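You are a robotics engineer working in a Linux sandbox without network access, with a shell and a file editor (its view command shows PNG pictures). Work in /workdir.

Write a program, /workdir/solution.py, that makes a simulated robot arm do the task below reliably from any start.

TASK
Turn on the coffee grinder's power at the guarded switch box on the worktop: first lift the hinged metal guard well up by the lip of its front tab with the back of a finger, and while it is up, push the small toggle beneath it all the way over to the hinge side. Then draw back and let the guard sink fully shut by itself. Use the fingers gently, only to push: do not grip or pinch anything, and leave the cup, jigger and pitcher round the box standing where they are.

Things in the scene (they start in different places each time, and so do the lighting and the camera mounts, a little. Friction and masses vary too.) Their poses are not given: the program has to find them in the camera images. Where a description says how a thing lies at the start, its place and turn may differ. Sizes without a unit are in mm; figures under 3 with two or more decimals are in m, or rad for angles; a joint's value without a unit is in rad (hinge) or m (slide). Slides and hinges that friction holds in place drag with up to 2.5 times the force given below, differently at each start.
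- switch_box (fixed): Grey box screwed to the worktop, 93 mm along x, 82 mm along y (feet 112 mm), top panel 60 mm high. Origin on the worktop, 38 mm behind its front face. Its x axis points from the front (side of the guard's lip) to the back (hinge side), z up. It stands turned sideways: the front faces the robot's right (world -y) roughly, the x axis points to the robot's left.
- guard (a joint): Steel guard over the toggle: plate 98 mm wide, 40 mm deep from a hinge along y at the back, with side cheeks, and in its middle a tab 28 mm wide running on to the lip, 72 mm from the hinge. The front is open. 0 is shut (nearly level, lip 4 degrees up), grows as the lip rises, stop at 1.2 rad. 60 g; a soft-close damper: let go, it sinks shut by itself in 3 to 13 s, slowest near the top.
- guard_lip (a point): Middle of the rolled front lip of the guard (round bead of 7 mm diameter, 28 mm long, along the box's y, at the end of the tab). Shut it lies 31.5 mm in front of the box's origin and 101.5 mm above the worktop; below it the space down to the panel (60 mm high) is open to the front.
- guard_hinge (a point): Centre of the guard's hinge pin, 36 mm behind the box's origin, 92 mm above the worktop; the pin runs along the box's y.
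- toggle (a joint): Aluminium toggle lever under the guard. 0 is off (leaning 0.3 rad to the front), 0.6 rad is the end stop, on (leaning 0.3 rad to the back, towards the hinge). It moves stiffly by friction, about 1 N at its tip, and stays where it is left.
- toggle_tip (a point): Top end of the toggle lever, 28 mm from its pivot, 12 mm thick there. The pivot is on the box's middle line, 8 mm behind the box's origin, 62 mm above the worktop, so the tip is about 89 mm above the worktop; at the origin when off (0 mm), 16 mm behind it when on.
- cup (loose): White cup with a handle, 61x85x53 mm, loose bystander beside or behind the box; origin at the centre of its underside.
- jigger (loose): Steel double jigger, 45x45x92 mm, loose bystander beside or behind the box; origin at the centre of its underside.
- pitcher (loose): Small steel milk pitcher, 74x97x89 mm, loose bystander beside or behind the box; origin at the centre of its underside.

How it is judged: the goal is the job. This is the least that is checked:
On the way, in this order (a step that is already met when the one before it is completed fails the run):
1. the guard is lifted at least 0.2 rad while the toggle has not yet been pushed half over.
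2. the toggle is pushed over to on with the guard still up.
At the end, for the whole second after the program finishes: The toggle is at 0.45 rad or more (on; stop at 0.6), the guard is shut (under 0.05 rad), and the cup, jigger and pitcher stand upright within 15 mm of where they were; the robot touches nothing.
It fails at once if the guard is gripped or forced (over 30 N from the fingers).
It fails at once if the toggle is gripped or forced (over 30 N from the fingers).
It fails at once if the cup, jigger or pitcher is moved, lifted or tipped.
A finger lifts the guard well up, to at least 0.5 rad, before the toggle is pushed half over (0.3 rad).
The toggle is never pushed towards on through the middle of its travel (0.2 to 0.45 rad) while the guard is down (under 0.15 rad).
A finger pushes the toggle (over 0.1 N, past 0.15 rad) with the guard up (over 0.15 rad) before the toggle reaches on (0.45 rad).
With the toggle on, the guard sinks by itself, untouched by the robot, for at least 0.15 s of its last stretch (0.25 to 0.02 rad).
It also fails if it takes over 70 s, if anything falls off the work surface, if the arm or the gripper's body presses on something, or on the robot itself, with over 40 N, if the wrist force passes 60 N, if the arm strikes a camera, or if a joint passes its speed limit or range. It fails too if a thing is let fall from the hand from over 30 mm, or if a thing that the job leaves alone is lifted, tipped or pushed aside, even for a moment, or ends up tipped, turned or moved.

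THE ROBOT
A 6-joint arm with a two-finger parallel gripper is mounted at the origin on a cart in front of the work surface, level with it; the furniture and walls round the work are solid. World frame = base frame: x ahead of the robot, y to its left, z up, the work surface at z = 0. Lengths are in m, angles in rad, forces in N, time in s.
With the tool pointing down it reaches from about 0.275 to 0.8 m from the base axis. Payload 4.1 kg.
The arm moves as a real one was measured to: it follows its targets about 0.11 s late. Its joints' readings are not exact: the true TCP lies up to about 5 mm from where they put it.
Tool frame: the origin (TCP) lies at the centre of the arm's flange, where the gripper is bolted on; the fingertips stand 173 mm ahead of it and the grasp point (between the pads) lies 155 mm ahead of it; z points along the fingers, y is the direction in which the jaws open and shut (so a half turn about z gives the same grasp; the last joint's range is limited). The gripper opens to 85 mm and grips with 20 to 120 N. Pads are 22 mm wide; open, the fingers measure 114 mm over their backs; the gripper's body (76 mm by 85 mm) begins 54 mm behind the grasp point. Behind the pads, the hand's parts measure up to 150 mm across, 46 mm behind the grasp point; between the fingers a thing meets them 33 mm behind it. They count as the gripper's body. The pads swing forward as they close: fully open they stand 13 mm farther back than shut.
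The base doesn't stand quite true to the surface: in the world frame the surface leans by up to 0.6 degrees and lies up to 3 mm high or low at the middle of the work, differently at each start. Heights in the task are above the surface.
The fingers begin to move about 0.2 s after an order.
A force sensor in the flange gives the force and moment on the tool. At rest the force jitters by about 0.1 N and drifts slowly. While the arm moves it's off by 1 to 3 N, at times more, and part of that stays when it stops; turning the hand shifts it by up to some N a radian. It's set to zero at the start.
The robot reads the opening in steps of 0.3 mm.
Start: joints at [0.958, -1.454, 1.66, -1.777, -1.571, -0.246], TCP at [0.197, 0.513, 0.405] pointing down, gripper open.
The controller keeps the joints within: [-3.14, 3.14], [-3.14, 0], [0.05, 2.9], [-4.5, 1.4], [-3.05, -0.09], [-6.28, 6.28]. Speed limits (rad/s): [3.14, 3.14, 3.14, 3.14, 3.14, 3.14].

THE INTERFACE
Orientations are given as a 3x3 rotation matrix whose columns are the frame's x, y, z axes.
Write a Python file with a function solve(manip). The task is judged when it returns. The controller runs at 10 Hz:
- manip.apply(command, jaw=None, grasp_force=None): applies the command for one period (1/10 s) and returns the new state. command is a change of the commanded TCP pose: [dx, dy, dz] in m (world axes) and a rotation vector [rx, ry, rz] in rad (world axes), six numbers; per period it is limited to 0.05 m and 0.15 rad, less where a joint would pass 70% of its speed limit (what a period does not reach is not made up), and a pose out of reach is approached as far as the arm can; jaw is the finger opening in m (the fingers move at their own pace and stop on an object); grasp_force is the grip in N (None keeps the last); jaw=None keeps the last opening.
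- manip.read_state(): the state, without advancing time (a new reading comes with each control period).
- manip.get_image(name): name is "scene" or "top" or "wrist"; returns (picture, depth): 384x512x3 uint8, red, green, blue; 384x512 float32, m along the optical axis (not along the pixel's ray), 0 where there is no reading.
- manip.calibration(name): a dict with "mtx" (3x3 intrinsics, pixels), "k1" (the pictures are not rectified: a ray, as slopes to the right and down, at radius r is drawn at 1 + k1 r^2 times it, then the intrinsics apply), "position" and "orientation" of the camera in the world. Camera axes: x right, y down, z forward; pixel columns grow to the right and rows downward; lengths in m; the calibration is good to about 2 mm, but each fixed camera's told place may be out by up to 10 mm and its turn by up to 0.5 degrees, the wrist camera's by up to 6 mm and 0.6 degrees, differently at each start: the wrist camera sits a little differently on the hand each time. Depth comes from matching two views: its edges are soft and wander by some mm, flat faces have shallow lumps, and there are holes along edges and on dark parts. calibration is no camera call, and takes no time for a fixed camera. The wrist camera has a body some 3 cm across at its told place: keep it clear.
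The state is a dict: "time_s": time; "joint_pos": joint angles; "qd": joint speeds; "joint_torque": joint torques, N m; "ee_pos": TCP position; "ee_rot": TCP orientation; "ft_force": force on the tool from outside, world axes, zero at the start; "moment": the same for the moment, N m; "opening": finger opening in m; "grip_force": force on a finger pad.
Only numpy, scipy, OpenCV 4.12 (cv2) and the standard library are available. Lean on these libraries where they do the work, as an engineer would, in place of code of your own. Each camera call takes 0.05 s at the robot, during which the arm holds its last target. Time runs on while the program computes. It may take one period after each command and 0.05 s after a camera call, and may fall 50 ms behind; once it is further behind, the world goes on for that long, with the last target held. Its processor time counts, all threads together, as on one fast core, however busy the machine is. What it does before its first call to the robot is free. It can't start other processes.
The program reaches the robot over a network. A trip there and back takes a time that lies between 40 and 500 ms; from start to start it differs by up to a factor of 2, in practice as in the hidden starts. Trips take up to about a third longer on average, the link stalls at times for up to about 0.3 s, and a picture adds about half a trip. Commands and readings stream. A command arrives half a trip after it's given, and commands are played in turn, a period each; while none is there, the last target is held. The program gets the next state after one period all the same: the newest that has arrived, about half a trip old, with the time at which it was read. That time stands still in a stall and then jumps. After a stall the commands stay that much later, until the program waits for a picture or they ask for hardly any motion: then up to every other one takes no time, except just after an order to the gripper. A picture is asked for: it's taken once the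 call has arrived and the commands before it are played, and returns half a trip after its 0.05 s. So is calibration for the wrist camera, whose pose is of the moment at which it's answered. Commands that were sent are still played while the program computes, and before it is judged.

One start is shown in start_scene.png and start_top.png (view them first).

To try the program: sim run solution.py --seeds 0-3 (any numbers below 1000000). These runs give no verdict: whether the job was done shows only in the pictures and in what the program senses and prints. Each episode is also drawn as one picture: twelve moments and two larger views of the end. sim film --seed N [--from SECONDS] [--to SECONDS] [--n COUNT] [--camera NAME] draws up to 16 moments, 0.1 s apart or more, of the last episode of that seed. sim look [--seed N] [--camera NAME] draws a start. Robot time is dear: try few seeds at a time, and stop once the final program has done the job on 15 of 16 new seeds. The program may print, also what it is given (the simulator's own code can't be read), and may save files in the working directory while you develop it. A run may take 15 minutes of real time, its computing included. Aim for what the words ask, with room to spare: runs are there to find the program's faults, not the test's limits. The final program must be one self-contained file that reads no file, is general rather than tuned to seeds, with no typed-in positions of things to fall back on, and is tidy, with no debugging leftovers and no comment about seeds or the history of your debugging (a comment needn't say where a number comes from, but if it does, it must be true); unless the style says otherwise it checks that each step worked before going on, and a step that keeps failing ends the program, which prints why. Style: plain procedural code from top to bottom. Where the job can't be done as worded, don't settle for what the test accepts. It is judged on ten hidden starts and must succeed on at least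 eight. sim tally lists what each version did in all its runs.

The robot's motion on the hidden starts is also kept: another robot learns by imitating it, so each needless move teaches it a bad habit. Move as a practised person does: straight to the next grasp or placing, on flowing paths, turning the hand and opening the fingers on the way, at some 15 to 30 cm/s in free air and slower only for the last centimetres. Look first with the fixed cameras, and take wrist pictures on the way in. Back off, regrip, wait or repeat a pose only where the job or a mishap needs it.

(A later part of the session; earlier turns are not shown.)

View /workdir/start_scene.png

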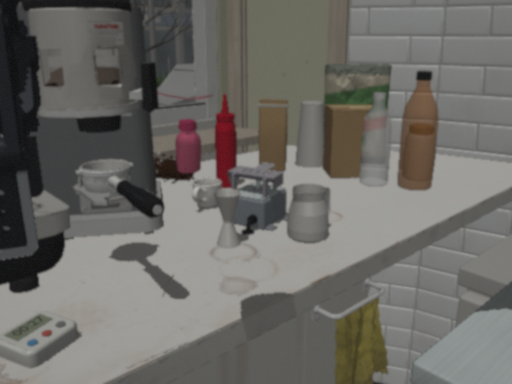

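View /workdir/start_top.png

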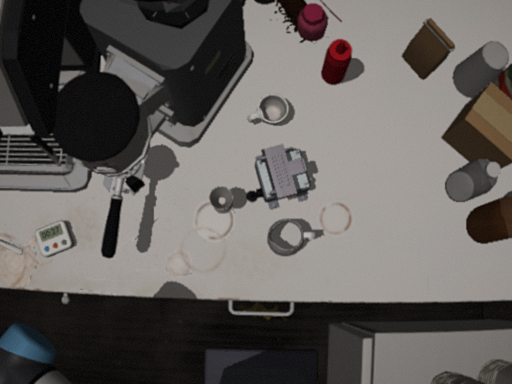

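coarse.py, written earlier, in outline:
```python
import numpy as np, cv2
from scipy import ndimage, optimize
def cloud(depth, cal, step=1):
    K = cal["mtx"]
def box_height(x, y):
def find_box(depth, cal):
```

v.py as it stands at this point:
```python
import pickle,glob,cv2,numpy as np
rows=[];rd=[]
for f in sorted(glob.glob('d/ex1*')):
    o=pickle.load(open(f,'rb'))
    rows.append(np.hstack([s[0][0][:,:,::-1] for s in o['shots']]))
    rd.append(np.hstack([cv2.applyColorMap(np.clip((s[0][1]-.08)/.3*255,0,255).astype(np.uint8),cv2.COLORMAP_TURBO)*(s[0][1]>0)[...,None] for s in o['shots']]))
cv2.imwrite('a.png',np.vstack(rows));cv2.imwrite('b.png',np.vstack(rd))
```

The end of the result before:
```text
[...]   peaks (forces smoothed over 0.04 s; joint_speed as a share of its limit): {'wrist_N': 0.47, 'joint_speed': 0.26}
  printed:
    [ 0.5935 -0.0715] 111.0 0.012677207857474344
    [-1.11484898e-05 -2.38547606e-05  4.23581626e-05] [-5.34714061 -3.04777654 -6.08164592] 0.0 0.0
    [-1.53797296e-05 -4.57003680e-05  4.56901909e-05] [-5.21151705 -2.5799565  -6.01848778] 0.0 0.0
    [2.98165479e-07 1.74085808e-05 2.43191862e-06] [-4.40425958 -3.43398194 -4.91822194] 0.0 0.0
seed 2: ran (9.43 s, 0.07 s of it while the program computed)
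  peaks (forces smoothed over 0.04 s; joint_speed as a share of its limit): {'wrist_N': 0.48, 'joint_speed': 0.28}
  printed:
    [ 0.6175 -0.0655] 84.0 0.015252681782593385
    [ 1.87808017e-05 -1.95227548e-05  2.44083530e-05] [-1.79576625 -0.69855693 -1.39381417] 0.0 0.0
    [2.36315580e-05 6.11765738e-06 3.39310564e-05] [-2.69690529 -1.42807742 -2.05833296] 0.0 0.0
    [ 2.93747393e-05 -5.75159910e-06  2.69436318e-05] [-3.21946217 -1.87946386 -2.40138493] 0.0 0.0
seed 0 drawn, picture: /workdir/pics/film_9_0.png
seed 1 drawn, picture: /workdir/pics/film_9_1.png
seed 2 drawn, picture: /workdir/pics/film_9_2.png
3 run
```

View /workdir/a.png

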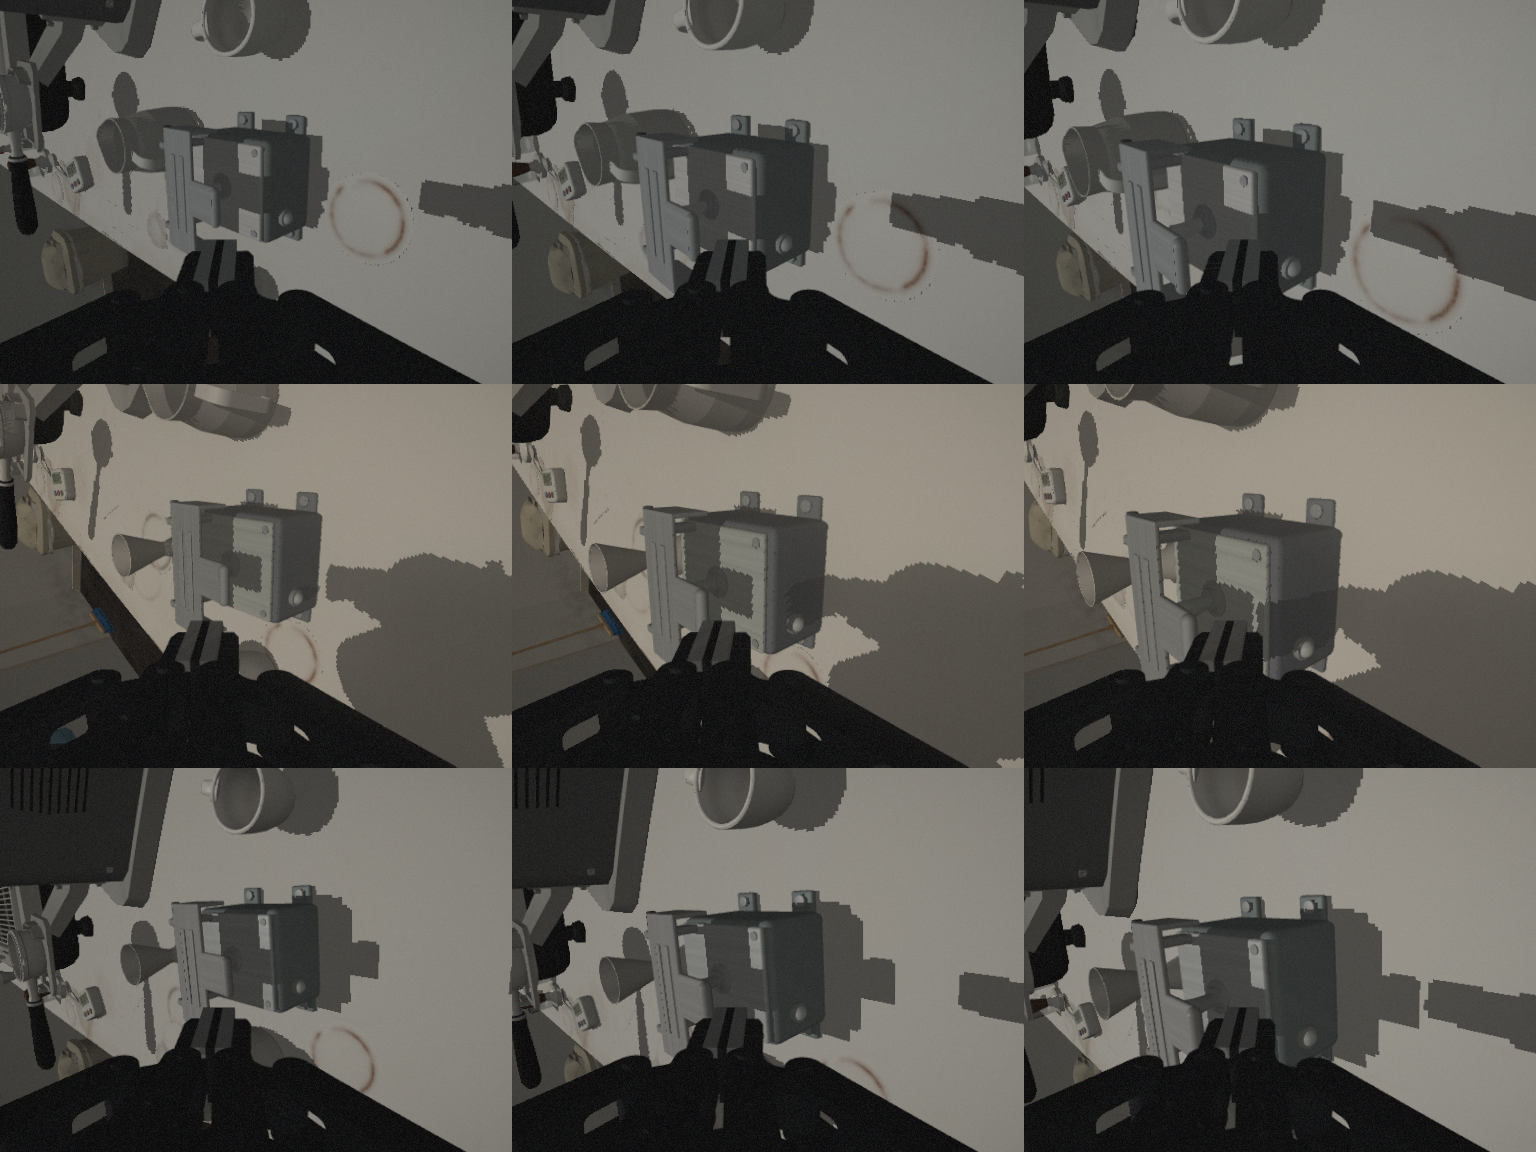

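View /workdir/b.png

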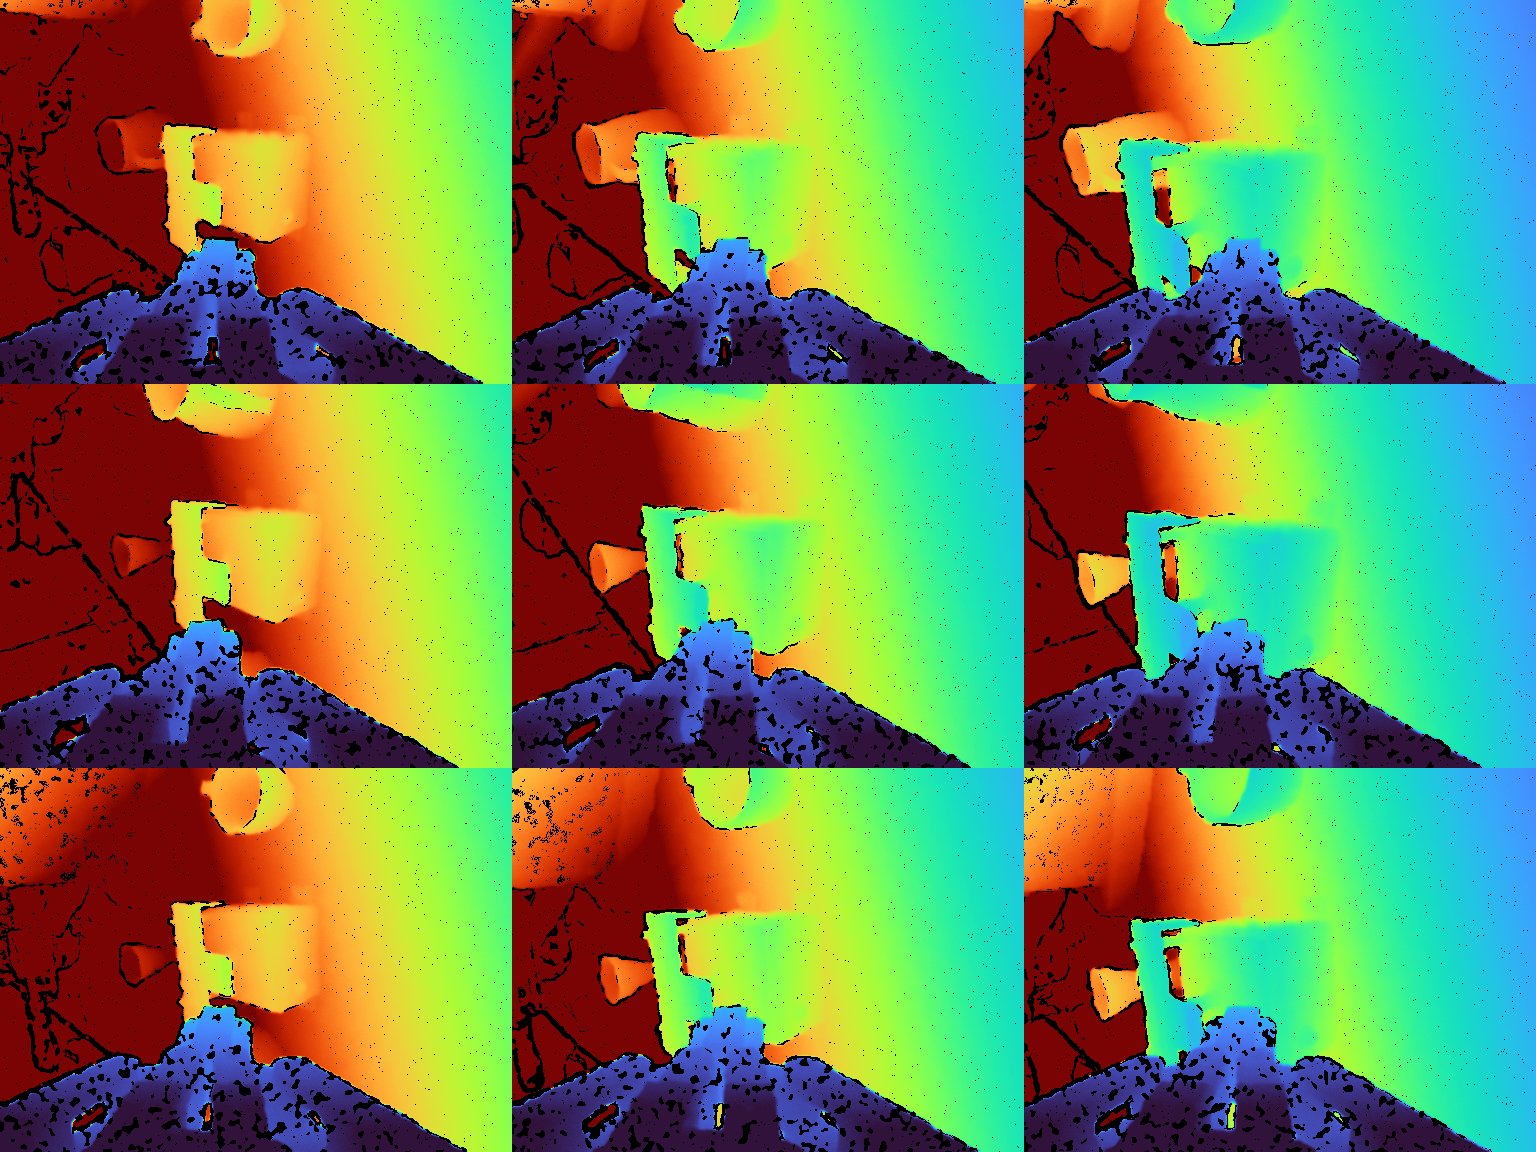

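```bash
cd /workdir; cat > pl.py <<'E'
import numpy as np,cv2
def scat(sets,xr,yr,sc=5,grid=10):
    W,H=int((xr[1]-xr[0])*sc),int((yr[1]-yr[0])*sc)
    im=np.full((H,W,3),255,np.uint8)
    for x in range(int(np.ceil(xr[0]/grid))*grid,xr[1],grid):
        cv2.line(im,(int((x-xr[0])*sc),0),(int((x-xr[0])*sc),H),(215,215,215));cv2.putText(im,str(x),(int((x-xr[0])*sc),10),0,.35,(0,0,0))
    for y in range(int(np.ceil(yr[0]/grid))*grid,yr[1],grid):
        cv2.line(im,(0,int((yr[1]-y)*sc)),(W,int((yr[1]-y)*sc)),(215,215,215));cv2.putText(im,str(y),(0,int((yr[1]-y)*sc)),0,.35,(0,0,0))
    cols=[(0,0,255),(0,160,0),(255,0,0),(0,0,0),(200,0,200),(0,160,200)]
    for k,(x,y) in enumerate(sets):
        i=((yr[1]-y*1e3)*sc).astype(int);j=((x*1e3-xr[0])*sc).astype(int);m=(i>=0)&(i<H)&(j>=0)&(j<W)
        im[i[m],j[m]]=cols[k%6]
    return im
E
cat > v.py <<'E'
from coarse import *
from pl import *
import pickle,glob
rows=[];r2=[];r3=[]
for f in sorted(glob.glob('d/ex1*')):
    o=pickle.load(open(f,'rb')); T=[];B=[]
    c,s_=np.cos(o['yaw']),np.sin(o['yaw']);Rb=np.array([[c,-s_,0],[s_,c,0],[0,0,1]])
    for (im,d),cal,s in o['shots']:
        P=cloud(d,cal); t=(P-s['ee_pos'])@s['ee_rot']; T.append(t[t[:,2]<.18]); B.append((P[t[:,2]>.18]-np.r_[o['xy'],0])@Rb)
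        print(s['ee_rot'].T@(cal['position']-s['ee_pos']))
    rows.append(np.vstack([scat([(t[:,1],t[:,2]) for t in T],(-50,50),(100,185)),scat([(t[abs(t[:,1])<.008,0],t[abs(t[:,1])<.008,2]) for t in T],(-50,50),(130,185))]))
    r2.append(np.vstack([scat([(b[abs(b[:,1])<.010,0],b[abs(b[:,1])<.010,2]) for b in B],(-65,60),(-15,115),4),scat([(b[b[:,2]>.02,0],b[b[:,2]>.02,1]) for b in B],(-65,60),(-65,65),4)]))
    r3.append(cv2.resize((np.clip((o['shots'][1][0][0][200:300,160:280,::-1]/255.)**.6,0,1)*255).astype(np.uint8),(500,417),interpolation=cv2.INTER_CUBIC))
cv2.imwrite('a.png',np.vstack([np.hstack(rows),np.hstack(r3)]));cv2.imwrite('b.png',np.hstack(r2))
E
python3 v.py
```

View /workdir/a.png

View /workdir/b.png

View /workdir/pics/film_9_1.png

```text
[0.06708906 0.01501534 0.03124205]
[0.06709547 0.01499596 0.03123235]
[0.06707549 0.01501566 0.03124655]
[0.06710043 0.01501289 0.03127754]
[0.06710991 0.01499909 0.03129828]
[0.0670734  0.01501705 0.03122325]
[0.06708915 0.0149926  0.03125539]
[0.06708766 0.01501984 0.03124114]
[0.06707959 0.01500343 0.03124808]
```

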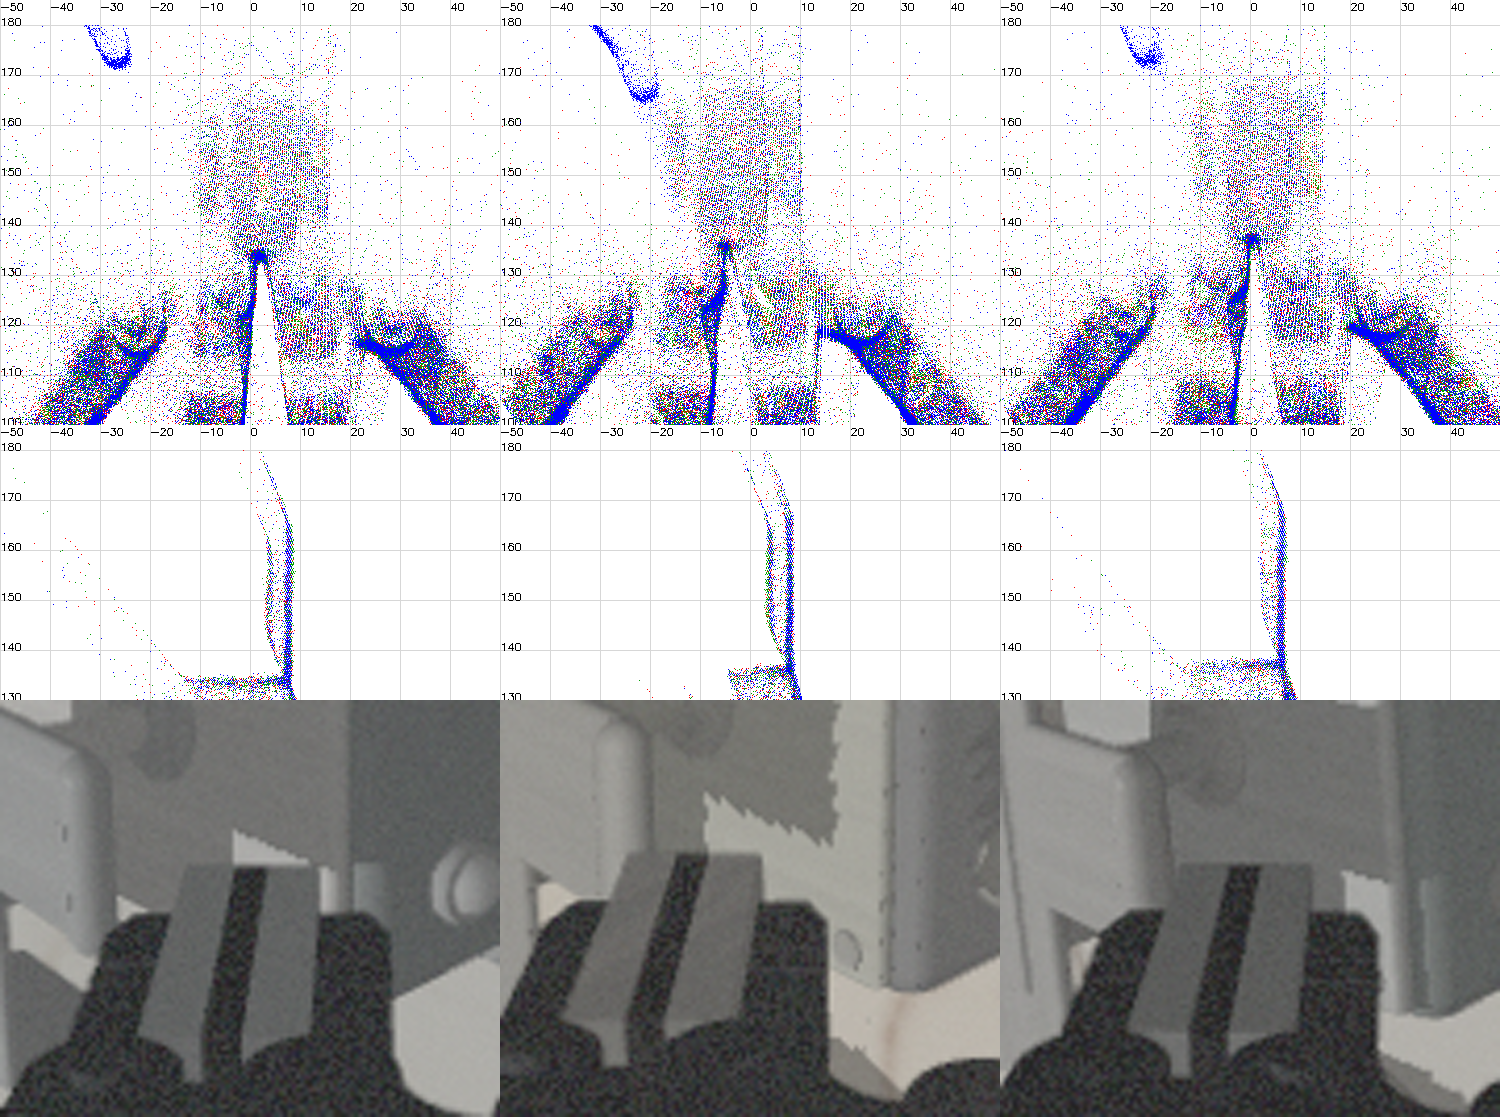

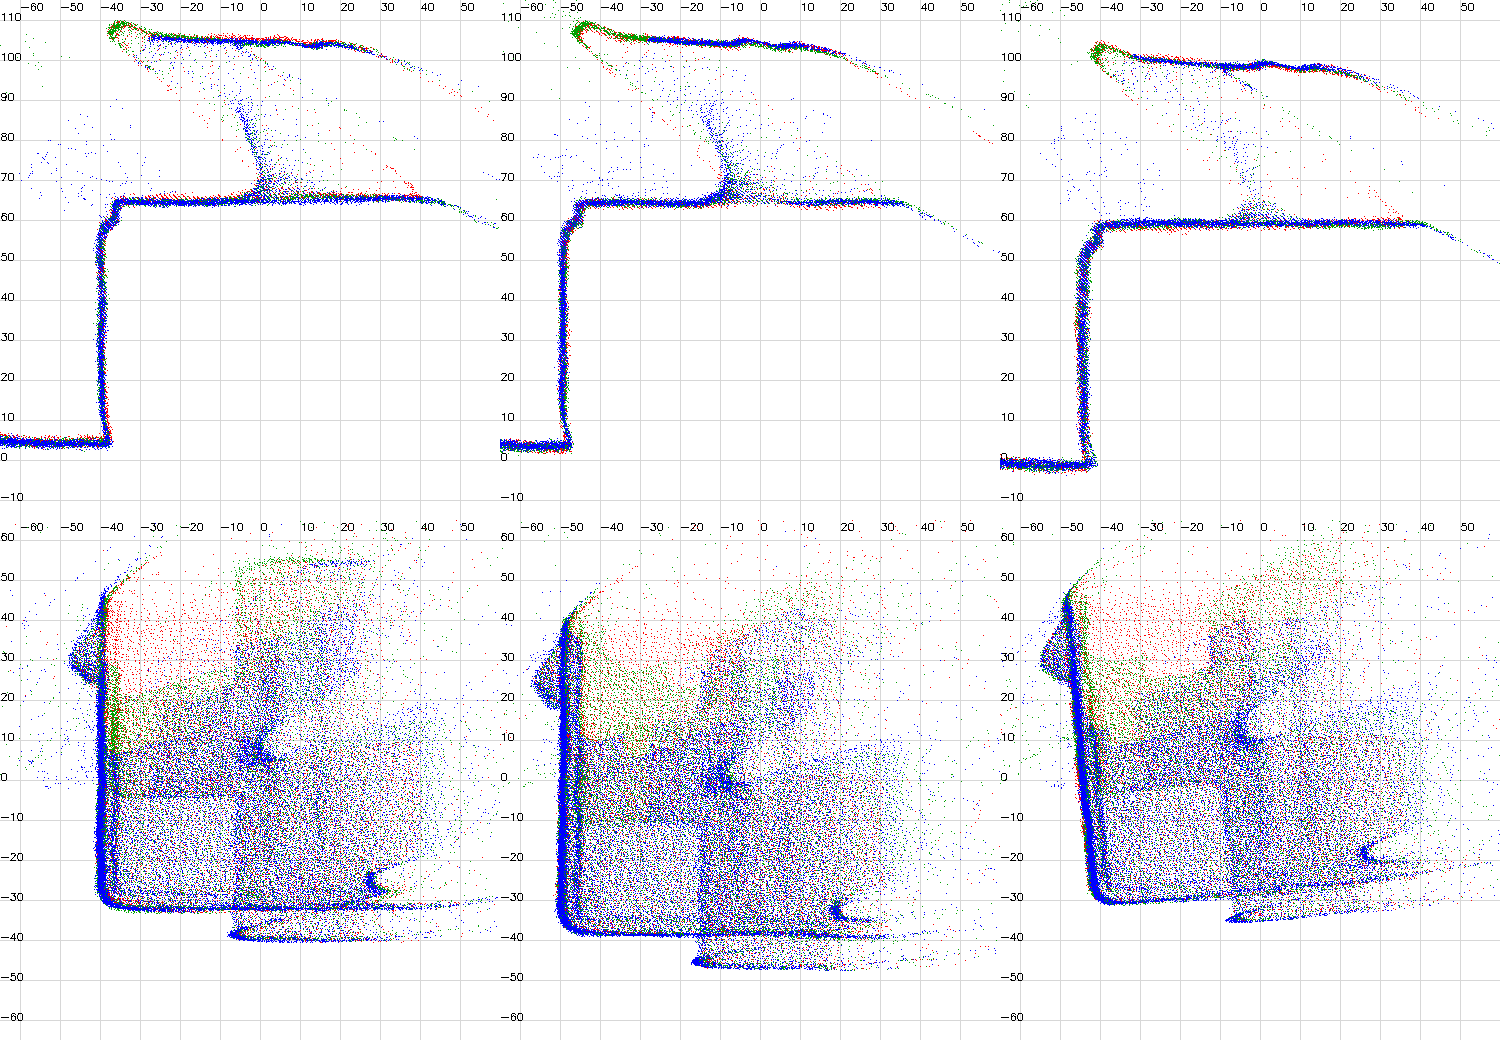

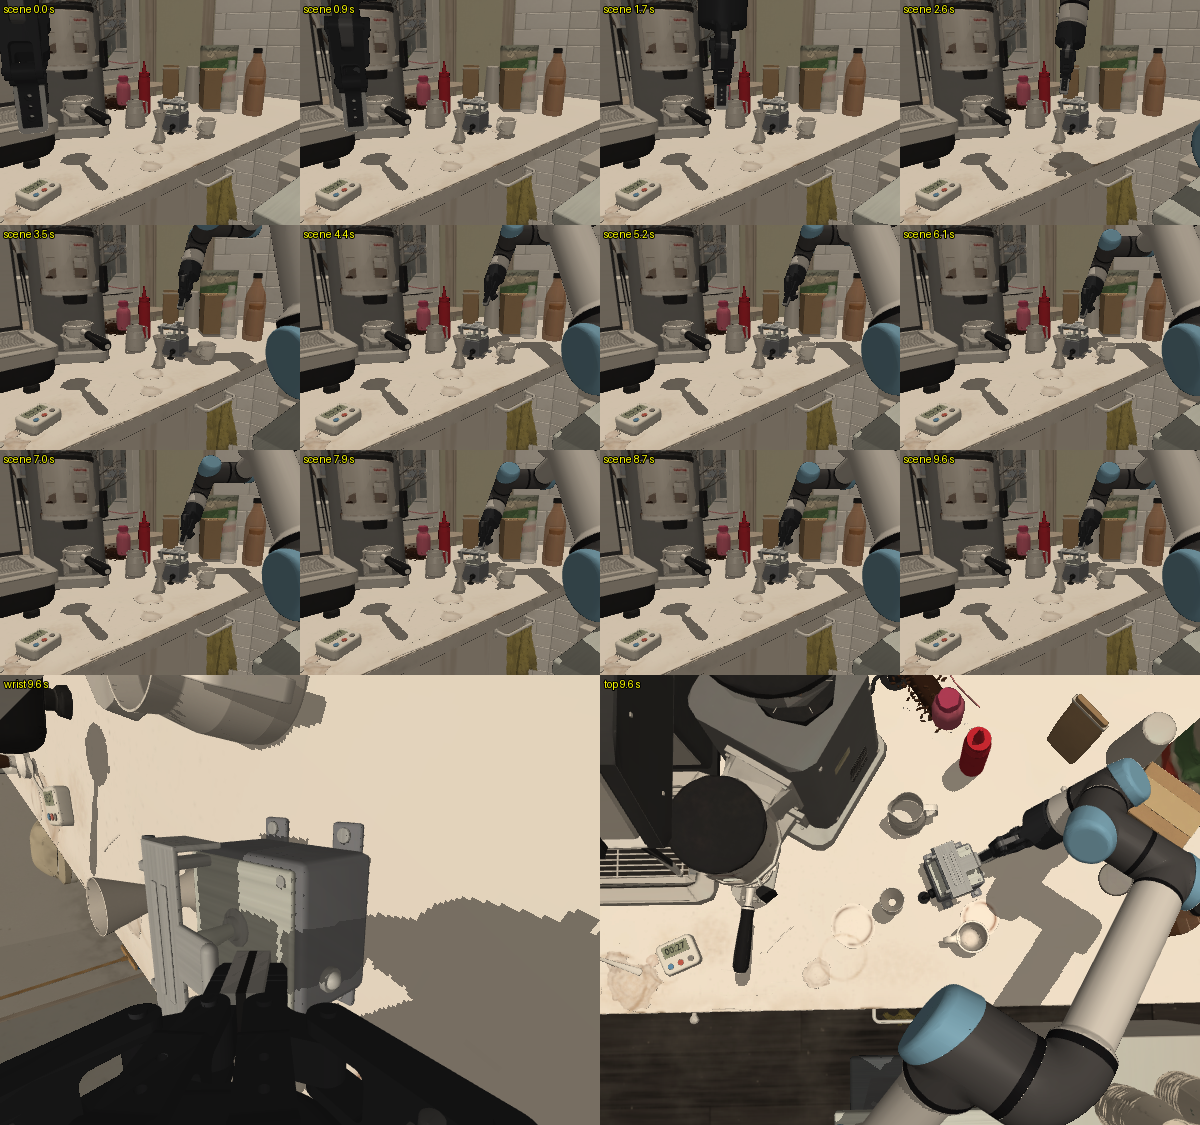

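```bash
cd /workdir; cat > fine.py <<'E'
from coarse import *
from scipy.spatial.transform import Rotation as Rot
TIP=0.173
def camera_shift(rgb, depth, cam):
    """cam: calibration in tool frame"""
    pts = cloud(depth, cam)
    side = pts[(abs(pts[:, 2] - 0.152) < 0.008) & (abs(pts[:, 1]) < 0.015) & (abs(pts[:, 0] - 0.008) < 0.015)]
    x = np.percentile(side[:, 0], 75)
    grey = rgb.mean(axis=2).astype(np.float32)
    cell = 0.0002
    ys, zs = np.arange(-0.016, 0.016, cell), np.arange(0.145, 0.186, cell)
    for _ in range(2):
        Y, Z = np.meshgrid(ys, zs)
        rays = (np.stack([np.full_like(Y, x), Y, Z], -1) - cam["position"]) @ cam["orientation"]
        uv = rays[..., :2] / rays[..., 2:]
        uv = uv * (1 + cam["k1"] * (uv ** 2).sum(-1, keepdims=True)) * cam["mtx"][0, 0] + cam["mtx"][:2, 2]
        face = np.log(cv2.remap(grey, uv.astype(np.float32), None, cv2.INTER_LINEAR) + 5)
        across = ndimage.uniform_filter1d(face[zs < 0.162].mean(0), 15)
        contrast = np.minimum(across[:-40], across[40:]) - across[20:-20]
        j = np.argmax(contrast) + 20
        x = np.median(side[abs(side[:, 1] - ys[j]) < 0.005, 0])
    along = ndimage.gaussian_filter1d(face[:, j - 4:j + 5].mean(1), 3, order=1)
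    i = np.argmax(along * (zs > 0.160))
    print(contrast.max(), along[i], np.sort(along[abs(zs-zs[i])>.003])[-1])
    return np.array([0.011 - x, -ys[j], TIP - zs[i]])

def fit_box(pts, R, o, scale=None):
    for it,tol in enumerate((0.020, 0.010, 0.005, 0.002, 0.002)):
        x, y, z = ((pts - o) @ R).T
        b = np.c_[x, y, z]
        faces = [(2, 0.0, (x > -0.11) & (x < -0.065) & (abs(y) < 0.06)),
                 (2, 0.060, (x > -0.028) & (x < 0.02) & (abs(y) < 0.03) & (np.hypot(x - 0.008, y) > 0.016)),
                 (0, -0.038, (z > 0.012) & (z < 0.046) & (y > -0.032) & (y < 0.012)),
                 (1, -0.041, (z > 0.015) & (z < 0.048) & (x > -0.028) & (x < 0.04))]
        A, r, n = [], [], []
        for axis, level, where in faces:
            p = b[where & (abs(b[:, axis] - level) < tol)]
            e = np.eye(3)[axis]
            A.append(np.c_[np.tile(e, (len(p), 1)), np.cross(p, e)] / np.sqrt(len(p) + 1))
            r.append((p[:, axis] - level) / np.sqrt(len(p) + 1))
            n.append(len(p))
        step = np.linalg.lstsq(np.vstack(A), np.concatenate(r), rcond=None)[0]
        o, R = o + R @ step[:3], R @ Rot.from_rotvec(step[3:]).as_matrix()
    print(n,[round(1e3*k.sum()/np.sqrt(len(k)),2) for k in r],[round(1e3*np.linalg.norm(k),2) for k in r])
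    return R, o
E
cat > v.py <<'E'
from fine import *
from pl import *
import pickle,glob
np.set_printoptions(precision=2,suppress=True)
S=[]
for f in sorted(glob.glob('d/ex1*')):
    o=pickle.load(open(f,'rb'))
    c,s_=np.cos(o['yaw']),np.sin(o['yaw']);Rb=np.array([[c,-s_,0],[s_,c,0],[0,0,1]]);B=[]
    for (im,d),cal,s in o['shots']:
        Re=s['ee_rot'];cam=dict(cal,position=Re.T@(cal['position']-s['ee_pos']),orientation=Re.T@cal['orientation'])
        sh=camera_shift(im,d,cam)
        P=cloud(d,cal)+Re@sh
        R,org=fit_box(P,Rb,np.r_[o['xy'],0])
        print('>>',sh*1e3,org*1e3,Rot.from_matrix(R).as_euler('xyz',degrees=True))
        B.append((P-org)@R)
    S.append(np.vstack([scat([(b[abs(b[:,1])<.004,0],b[abs(b[:,1])<.004,2]) for b in B],(-45,55),(40,115),5),scat([(b[b[:,1]<-.044,0],b[b[:,1]<-.044,2]) for b in B],(-45,55),(40,115),5),scat([(b[b[:,2]>.07,0],b[b[:,2]>.07,1]) for b in B],(-45,55),(-55,55),5)]))
cv2.imwrite('a.png',np.hstack(S))
E
python3 v.py
```

View /workdir/a.png

```text
0.9319658 0.15421845 0.017077608
[8246, 2102, 1450, 380] [np.float64(0.04), np.float64(-0.04), np.float64(0.0), np.float64(-0.0)] [np.float64(0.75), np.float64(0.59), np.float64(0.51), np.float64(0.64)]
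>> [ 3.21 -2.6   6.6 ] [530.69 -33.39   2.52] [ 0.08 -0.28 90.13]
0.9376919 0.1531607 0.016501807
[12047, 2413, 2174, 627] [np.float64(0.04), np.float64(-0.04), np.float64(0.0), np.float64(-0.0)] [np.float64(0.72), np.float64(0.58), np.float64(0.55), np.float64(0.46)]
>> [ 3.18 -2.6   6.6 ] [530.63 -33.46   2.12] [ 0.18 -0.32 90.36]
0.94772005 0.09510515 0.02449776
[15853, 2398, 2864, 965] [np.float64(0.05), np.float64(-0.05), np.float64(0.0), np.float64(-0.0)] [np.float64(0.7), np.float64(0.53), np.float64(0.54), np.float64(0.42)]
>> [ 3.33 -2.6   6.  ] [530.83 -34.01   2.35] [ 0.21 -0.42 90.28]
0.94368124 0.06758814 0.060216628
[8837, 2242, 1475, 358] [np.float64(-0.03), np.float64(0.03), np.float64(-0.0), np.float64(-0.0)] [np.float64(0.76), np.float64(0.57), np.float64(0.56), np.float64(0.49)]
>> [3.01 3.6  0.2 ] [598.43 -83.77   1.46] [  0.15  -0.52 110.24]
0.9322672 0.07854664 0.020689378
[13202, 2924, 2248, 574] [np.float64(-0.05), np.float64(0.05), np.float64(-0.0), np.float64(0.0)] [np.float64(0.69), np.float64(0.54), np.float64(0.51), np.float64(0.61)]
>> [3.08 3.6  3.6 ] [597.7  -81.62  -0.84] [  0.34  -0.44 110.31]
0.93953586 0.09160304 0.026654713
[18452, 2622, 3038, 881] [np.float64(-0.05), np.float64(0.04), np.float64(-0.0), np.float64(0.0)] [np.float64(0.68), np.float64(0.49), np.float64(0.48), np.float64(0.36)]
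>> [3.03 3.6  3.8 ] [597.93 -81.55  -0.81] [  0.31  -0.48 110.61]
0.8547263 0.18657747 0.02905851
[8382, 2124, 1432, 237] [np.float64(0.0), np.float64(-0.0), np.float64(0.0), np.float64(-0.0)] [np.float64(0.76), np.float64(0.64), np.float64(0.56), np.float64(0.45)]
>> [ 4.79 -1.4   2.8 ] [609.44 -69.13  -2.42] [-0.14 -0.02 88.8 ]
0.8836813 0.10319218 0.025057392
[12336, 2308, 2158, 384] [np.float64(0.01), np.float64(-0.02), np.float64(-0.0), np.float64(-0.0)] [np.float64(0.7), np.float64(0.59), np.float64(0.54), np.float64(0.52)]
>> [ 4.75 -1.4   2.6 ] [609.39 -68.95  -1.86] [-0.04 -0.21 89.26]
0.90922093 0.1104714 0.01816778
[16940, 2034, 2909, 626] [np.float64(-0.02), np.float64(0.02), np.float64(-0.0), np.float64(-0.0)] [np.float64(0.68), np.float64(0.51), np.float64(0.51), np.float64(0.57)]
>> [ 4.84 -1.4   2.6 ] [609.3  -68.82  -1.64] [-0.06 -0.29 89.34]
```

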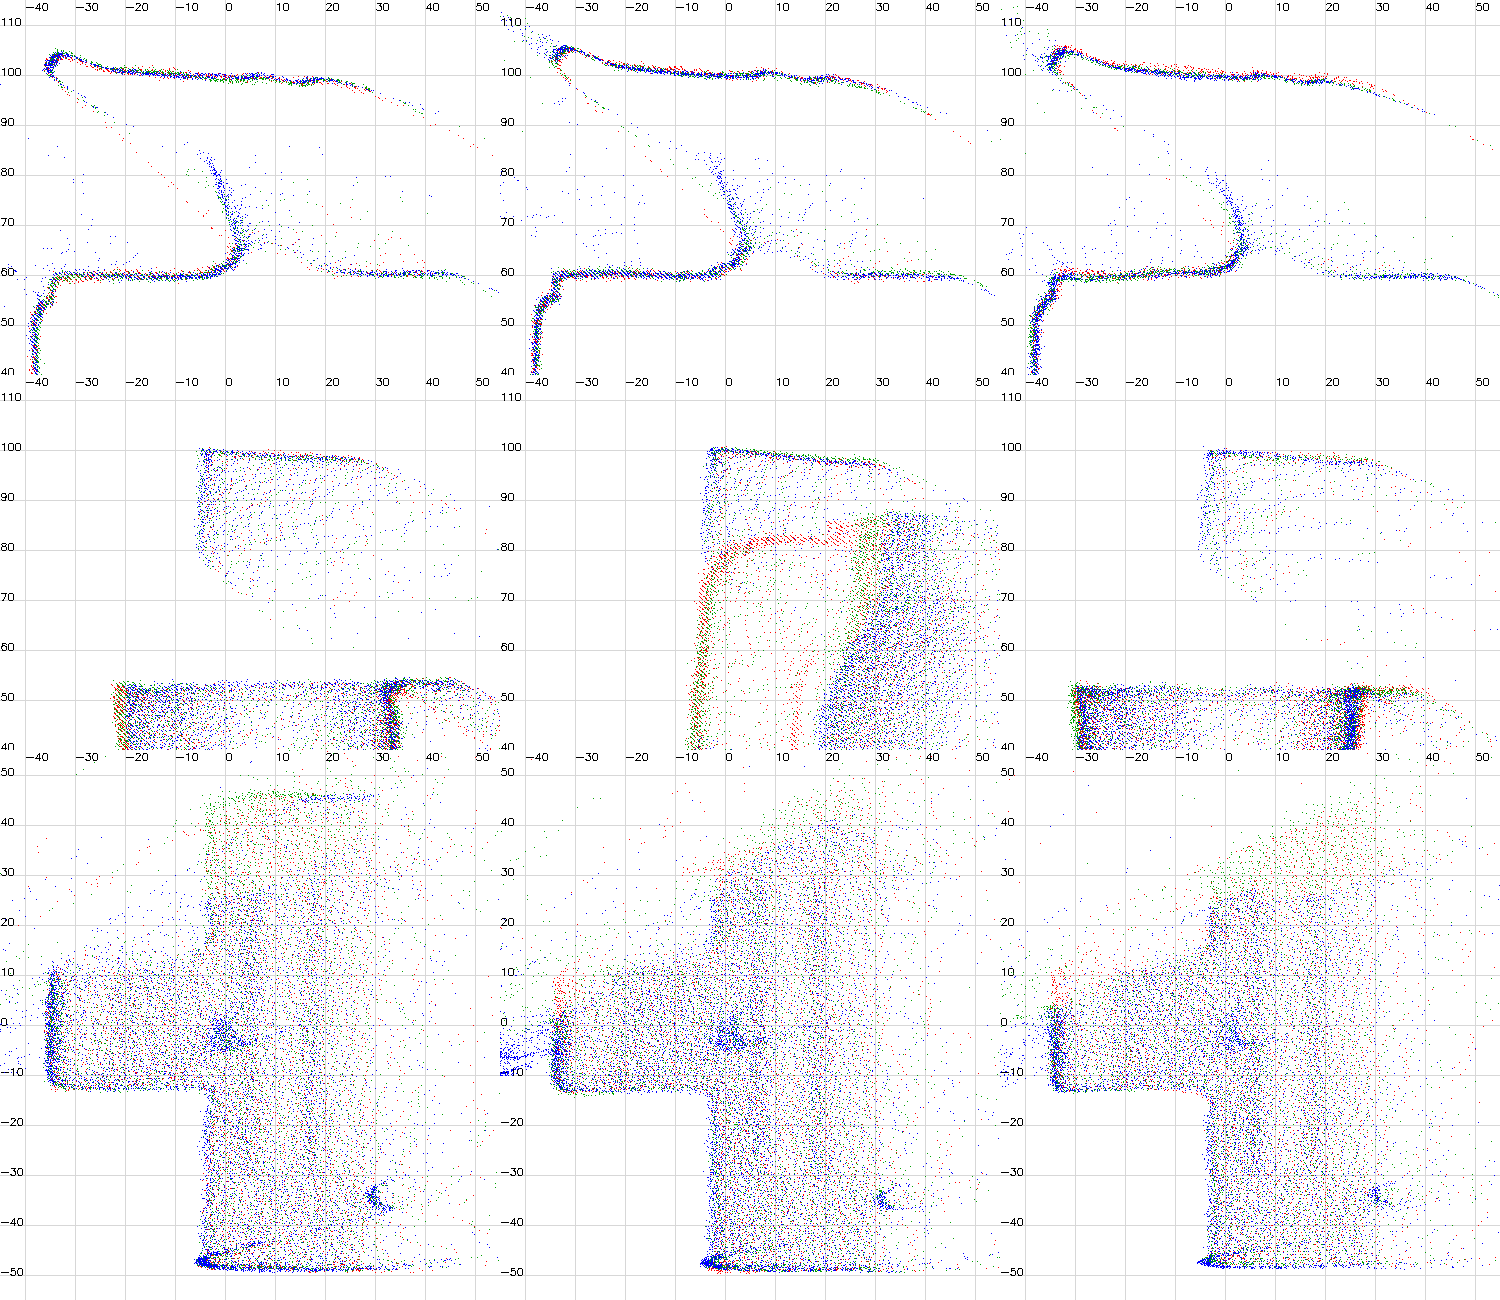

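```bash
cd /workdir; python3 - <<'E'
s=open('fine.py').read()
a=s.index("    along = ndimage");b=s.index("    return np.array([0.011")
s=s[:a]+'''    along = ndimage.gaussian_filter1d(np.exp(face[:, j - 4:j + 5]).mean(1), 2)
    dark = np.median(along[zs < 0.162])
    i = np.argmax((along > 1.45 * dark) & (zs > 0.160))
    i += np.argmax(np.gradient(along)[i - 3:i + 6]) - 3
'''+s[b:]
open('fine.py','w').write(s)
E
python3 v.py | grep '>>'
(cat coarse.py; tail -n +2 fine.py) > ex2.py; cat >> ex2.py <<'E'
import pickle
from scipy.interpolate import PchipInterpolator
def solve(manip):
    s=manip.read_state()
    top=(manip.get_image('top'),manip.calibration('top'))
    xy,yaw,err=find_box(top[0][1],top[1])
    p=np.radians(45); Rb=Rot.from_euler('z',yaw).as_matrix(); o=np.r_[xy,0]
    a=np.array([np.cos(p),0,-np.sin(p)]); n=np.array([np.sin(p),0,np.cos(p)]); Rt=np.c_[np.cross(-n,a),-n,a]
    cur=[s['ee_pos']+TIP*s['ee_rot'][:,2],s['ee_rot'].copy()]
    log=[];shots=[]
    def step(tip,R):
        st=manip.apply(np.r_[tip-TIP*R[:,2]-(cur[0]-TIP*cur[1][:,2]),Rot.from_matrix(R@cur[1].T).as_rotvec()],jaw=0.,grasp_force=20)
        cur[:]=[tip,R]; st['cmd']=tip; log.append(st); return st
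    def follow(W,T):
        W=np.vstack([(cur[0]-o)@Rb,W]);T=np.r_[0,T]
        f=PchipInterpolator(np.r_[-1,T,T[-1]+1],np.vstack([W[0],W,W[-1]]));R0=cur[1];rv=Rot.from_matrix(Rb@Rt@R0.T).as_rotvec()
        for t in np.arange(.1,T[-1]+.01,.1):
            u=min(1,t/T[min(len(T)-1,1)]);step(o+Rb@f(t),Rot.from_rotvec(rv*u*u*(3-2*u)).as_matrix()@R0)
    def shot():
        step(*cur);step(*cur)
        shots.append((manip.get_image('wrist'),manip.calibration('wrist'),manip.read_state()));return shots[-1]
    P=lambda x,z:np.array([x,0,z])*1e-3
    follow([P(-90,170),P(-75,115)],[3,3.8])
    (im,d),cal,s=shot()
    Re=s['ee_rot'];cam=dict(cal,position=Re.T@(cal['position']-s['ee_pos']),orientation=Re.T@cal['orientation'])
    sh=camera_shift(im,d,cam);Rb,o=fit_box(cloud(d,cal)+Re@sh,Rb,o);print(sh,o)
    def lip(th,ov): return P(36-68.2*np.cos(th+.14),92+68.2*np.sin(th+.14))+ov*a-.0175*n
    follow([P(-46,83),P(-35,76),lip(.1,.015),lip(.4,.014),lip(.7,.012),lip(.98,.011)],[.5,.8,1.1,1.5,1.8,2.2])
    shot()
    follow([P(-19,100),P(-21,78),P(-15,73.5),P(-4,73.5)],[.4,.7,.9,1.4])
    for _ in range(3): s=step(*cur)
    f0=s['ft_force'];k0=len(log)
    for k in range(45):
        s=step(cur[0]+Rb[:,0]*.00025,cur[1])
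        if np.linalg.norm(s['ft_force']-f0)>7:break
    shot()
    follow([P(-20,75),P(-62,88)],[.3,.8])
    for k in range(8): shot()
    for st in log[38:]:
        print('%.2f'%st['time_s'],np.round((st['cmd']-o)@Rb*1e3,1)[::2],np.round((st['ee_pos']+TIP*st['ee_rot'][:,2]-o)@Rb*1e3,1)[::2],np.round((st['ft_force']-log[40]['ft_force'])@Rb,1),st['opening'],round(st['grip_force'],1))
    pickle.dump(dict(shots=shots,log=log,o=o,Rb=Rb,sh=sh),open('/workdir/d/ex2_%d.pkl'%(xy[0]*1e4),'wb'))
E
sim run ex2.py --seeds 0
```

```text
>> [ 3.21 -2.6   6.2 ] [530.69 -33.67   2.8 ] [ 0.08 -0.28 90.13]
>> [ 3.18 -2.6   6.2 ] [530.63 -33.75   2.4 ] [ 0.18 -0.32 90.36]
>> [ 3.33 -2.6   5.4 ] [530.83 -34.44   2.77] [ 0.21 -0.42 90.28]
>> [3.01 3.6  3.  ] [597.73 -81.92  -0.52] [  0.15  -0.52 110.24]
>> [3.08 3.6  3.4 ] [597.75 -81.75  -0.7 ] [  0.34  -0.44 110.31]
>> [3.03 3.6  3.6 ] [597.98 -81.68  -0.67] [  0.31  -0.48 110.61]
>> [ 4.79 -1.4   2.4 ] [609.41 -69.41  -2.14] [-0.14 -0.02 88.8 ]
>> [ 4.75 -1.4   2.2 ] [609.36 -69.23  -1.58] [-0.04 -0.21 89.26]
>> [ 4.84 -1.4   2.  ] [609.26 -69.24  -1.21] [-0.06 -0.29 89.34]
seed 0: ran (18.27 s, 0.17 s of it while the program computed)
  peaks (forces smoothed over 0.04 s; joint_speed as a share of its limit): {'wrist_N': 15.56, 'joint_speed': 0.36}
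  printed:
    [12058, 2395, 2136, 623] [np.float64(0.02), np.float64(-0.02), np.float64(0.0), np.float64(-0.0)] [np.float64(0.73), np.float64(0.55), np.float64(0.53), np.float64(0.45)]
    [ 0.00335006 -0.0026      0.0058    ] [ 0.53089946 -0.03404447  0.00265323]
    4.12 [-78.9 112.8] [-80.  116.4] [-0.5  0.1  0.1] 0.0 0.0
    4.22 [-78.9 112.8] [-79.1 113.5] [-0.   0.   0.3] 0.0 0.0
    4.72 [-76.2 110.2] [-78.9 112.8] [0. 0. 0.] 0.0 0.0
    4.83 [-69.5 103.9] [-78.4 112.3] [-0.3  0.4  0.2] 0.0 0.0
    4.92 [-60.9  95.8] [-75.6 109.6] [-0.2  0.3  0.7] 0.0 0.0
    5.02 [-52.4  88.2] [-70.4 104.6] [-0.7  0.7  0.6] 0.0 0.0
    5.12 [-46.  83.] [-62.   96.9] [-0.5  1.7 -0. ] 0.0 0.0
    5.22 [-41.5  79.7] [-53.8  89.5] [-0.2  0.   0.6] 0.0 0.0
    5.33 [-37.5  77.1] [-47.2  84.1] [ 0.5  0.6 -1.2] 0.0 0.0
    5.42 [-35.  76.] [-42.2  80.4] [-0.5  0.8  0.4] 0.0 0.0
    5.52 [-33.8  77.6] [-38.5  77.9] [-0.7  0.9  0.5] 0.0 0.0
    5.62 [-33.   81.2] [-35.5  76.6] [ 0.5  1.  -0. ] 0.0 0.0
    5.73 [-32.   85.2] [-33.9  78. ] [-0.6  0.   1. ] 0.0 0.0
    5.83 [-30.7  89.4] [-33.3  81.1] [-4.   1.1 -0.6] -0.0 1.6
    5.93 [-29.1  94.2] [-32.4  85. ] [-3.7  0.4 -0.2] -0.0 1.4
    6.03 [-27.2  99.5] [-31.1  88.9] [-2.5  0.8  0. ] -0.0 1.2
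    6.13 [-25.  104.8] [-29.4  94. ] [-3.   1.2 -0.6] -0.0 1.1
    6.22 [-21.7 110.7] [-27.6  98.8] [-2.7  0.8 -0.8] -0.0 0.8
    6.33 [-17.6 116.9] [-25.2 104.1] [-0.3  0.7 -0.6] -0.0 0.5
    6.42 [-13.4 121.9] [-22.  109.9] [-0.4  1.3 -1.6] -0.0 0.6
    6.53 [ -8.9 125.9] [-18.1 115.8] [-0.9  0.9 -1.7] -0.0 0.6
    6.62 [ -4.  129.5] [-14. 121.] [-0.1  1.2 -0.9] -0.0 0.6
    6.73 [  0.  132.2] [ -9.1 125.5] [-0.7 -0.  -1.1] -0.0 0.6
    6.83 [  1.7 133.2] [ -4.9 128.7] [-0.2 -0.3 -1.2] -0.0 0.6
    6.93 [  1.7 133.2] [ -0.9 131.5] [ 0.4  0.3 -0.1] -0.0 0.5
    7.03 [  1.7 133.2] [  1.1 132.9] [-0.7  0.5 -0.7] -0.0 0.2
    7.44 [ -1.3 129.5] [  1.7 133.2] [ 0.1  1.  -0.1] -0.0 0.1
    7.54 [ -8.1 120.5] [  1.  132.6] [1.5 0.4 0.7] -0.0 0.0
    7.65 [-15.1 109.6] [ -2.4 128. ] [0.3 0.5 0.9] -0.0 0.0
    7.74 [-19. 100.] [ -7.9 120.5] [1.  0.6 0.9] -0.0 0.0
    7.85 [-20.   91.6] [-14.6 109.5] [-0.1 -0.   0.8] -0.0 0.0
    7.94 [-20.7  83.5] [-18.1 100.7] [-0.1  1.   0.4] -0.0 0.0
    8.03 [-21.  78.] [-19.7  92.8] [-0.2  0.5  0.5] -0.0 0.0
    8.13 [-18.6  74.9] [-20.5  85. ] [-0.1  0.6  0. ] -0.0 0.0
    8.24 [-15.   73.5] [-20.4  78.8] [-0.6  1.2  1. ] -0.0 0.0
    8.35 [-12.2  73.5] [-18.2  75.3] [-1.1  1.2  1.3] -0.0 0.0
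    8.45 [-9.3 73.5] [-15.   73.9] [0.2 0.9 1. ] -0.0 0.0
    8.53 [-6.6 73.5] [-12.6  73.6] [0.5 0.3 0.3] -0.0 0.0
    8.64 [-4.7 73.5] [-9.5 73.5] [-3.1  1.1  1.6] -0.0 1.4
    8.74 [-4.  73.5] [-7.2 73.7] [-4.   1.1  5.2] -0.0 2.2
    8.85 [-4.  73.5] [-5.3 73.8] [-2.   0.4  1.6] -0.0 1.1
    8.94 [-4.  73.5] [-4.5 73.7] [-3.1  0.3  2.4] -0.0 1.3
    9.03 [-4.  73.5] [-4.3 73.7] [-3.5  0.6  3. ] -0.0 1.4
    9.14 [-3.7 73.5] [-4.3 73.7] [-3.2  0.9  3.1] -0.0 1.5
    9.24 [-3.5 73.5] [-4.2 73.7] [-3.6  1.   2.9] -0.0 1.5
    9.34 [-3.2 73.5] [-4.1 73.7] [-3.6  0.6  3.2] -0.0 1.6
    9.44 [-3.  73.5] [-3.9 73.7] [-3.9  1.2  4. ] -0.0 1.7
    9.54 [-2.7 73.5] [-3.6 73.7] [-4.3  0.8  3.6] -0.0 1.8
    9.63 [-2.5 73.5] [-3.4 73.7] [-4.3  1.   4. ] -0.0 1.9
    9.73 [-2.2 73.5] [-3.2 73.8] [-4.5  1.   3.9] -0.0 1.9
    9.84 [-2.  73.5] [-2.9 73.7] [-4.9  0.8  4.6] -0.0 1.9
    9.95 [-1.7 73.5] [-2.6 73.8] [-4.7  0.8  4.9] -0.0 1.9
    10.05 [-1.5 73.5] [-2.4 73.7] [-4.7  1.2  4.5] -0.0 1.9
    10.15 [-1.2 73.5] [-2.2 73.7] [-4.3  0.7  5. ] -0.0 1.9
    10.25 [-1.  73.5] [-1.9 73.8] [-4.7  1.1  5.2] -0.0 1.9
    10.34 [-0.7 73.5] [-1.7 73.8] [-4.8  0.8  5.2] -0.0 2.0
    10.45 [-0.5 73.5] [-1.4 73.8] [-4.3  0.7  4.9] -0.0 1.9
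    10.54 [-0.2 73.5] [-1.2 73.8] [-4.2  0.6  5.3] -0.0 2.0
    10.64 [ 0.  73.5] [-0.9 73.8] [-4.5  0.7  4.8] -0.0 1.9
    10.74 [ 0.3 73.5] [-0.7 73.8] [-4.2  0.5  5.4] -0.0 1.9
    10.85 [ 0.5 73.5] [-0.4 73.8] [-3.8  0.8  5.5] 0.0 2.0
    10.94 [ 0.8 73.5] [-0.2 73.8] [-3.9  0.6  5.6] 0.0 2.0
    11.04 [ 1.  73.5] [ 0.1 73.8] [-3.6  0.7  5.5] 0.0 2.0
    11.14 [ 1.3 73.5] [ 0.4 73.8] [-4.9  1.3  5.9] 0.0 2.5
    11.24 [ 1.5 73.5] [ 0.4 73.8] [-6.1  1.2  5.6] -0.0 3.2
    11.34 [ 1.8 73.5] [ 0.6 73.8] [-7.3  1.7  6. ] -0.0 4.0
    11.45 [ 2.  73.5] [ 0.7 73.8] [-9.   2.2  6.5] -0.0 4.8
    11.54 [ 2.3 73.5] [ 0.8 73.9] [-10.5   2.2   6.7] -0.0 5.5
    11.64 [ 2.3 73.5] [ 0.9 73.9] [-12.2   2.9   7.6] -0.0 6.3
    11.75 [ 2.3 73.5] [ 1.  73.9] [-13.9   2.6   7.7] -0.0 7.1
    12.19 [-1.8 73.7] [ 1.1 73.9] [-13.8   2.7   7.5] -0.0 7.3
    12.28 [-10.7  74.3] [ 0.5 73.9] [-6.4  2.   4.9] -0.0 3.7
    12.38 [-20.  75.] [-2.4 73.9] [1.1 1.4 0.6] -0.0 0.0
    12.48 [-29.4  76.9] [-9.8 74.3] [ 0.9 -0.2  1. ] -0.0 0.0
    12.59 [-40.4  80.1] [-19.5  75.2] [1.1 0.8 0.1] -0.0 0.0
    12.69 [-51.   83.8] [-29.1  77.1] [0.4 1.  0.1] -0.0 0.0
    12.79 [-58.9  86.8] [-39.8  80.1] [ 0.9  0.4 -0.2] -0.0 0.0
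    12.89 [-62.  88.] [-49.9  83.5] [-0.5  0.9  0.4] -0.0 0.0
    12.98 [-62.  88.] [-57.   86.1] [-0.8  0.4  0.8] -0.0 0.0
    13.09 [-62.  88.] [-61.1  87.6] [0.3 0.3 0.7] -0.0 0.0
    13.50 [-62.  88.] [-62.  88.] [0.2 0.6 0.5] -0.0 0.0
    13.61 [-62.  88.] [-62.  88.] [0.4 0.6 0.7] -0.0 0.0
    13.99 [-62.  88.] [-62.  88.] [0.  0.6 0.7] -0.0 0.0
    14.10 [-62.  88.] [-62.  88.] [0.3 0.9 0.9] -0.0 0.0
    14.51 [-62.  88.] [-62.  88.] [0.5 0.7 0.7] -0.0 0.0
    14.60 [-62.  88.] [-62.  88.] [0.6 0.6 0.8] -0.0 0.0
    14.97 [-62.  88.] [-62.  88.] [0.3 0.7 0.5] -0.0 0.0
    15.09 [-62.  88.] [-62.  88.] [0.3 0.9 0.7] -0.0 0.0
    15.50 [-62.  88.] [-62.  88.] [-0.1  0.5  0.3] -0.0 0.0
    15.59 [-62.  88.] [-62.  88.] [0.2 1.1 0.8] -0.0 0.0
    15.98 [-62.  88.] [-62.  88.] [0.4 0.6 0.4] -0.0 0.0
    16.09 [-62.  88.] [-62.  88.] [0.1 0.9 0.8] -0.0 0.0
    16.51 [-62.  88.] [-62.  88.] [0.3 0.9 0.4] -0.0 0.0
    16.60 [-62.  88.] [-62.  88.] [0.1 0.7 0.8] -0.0 0.0
seed 0 drawn, picture: /workdir/pics/film_10_0.png
1 run
```

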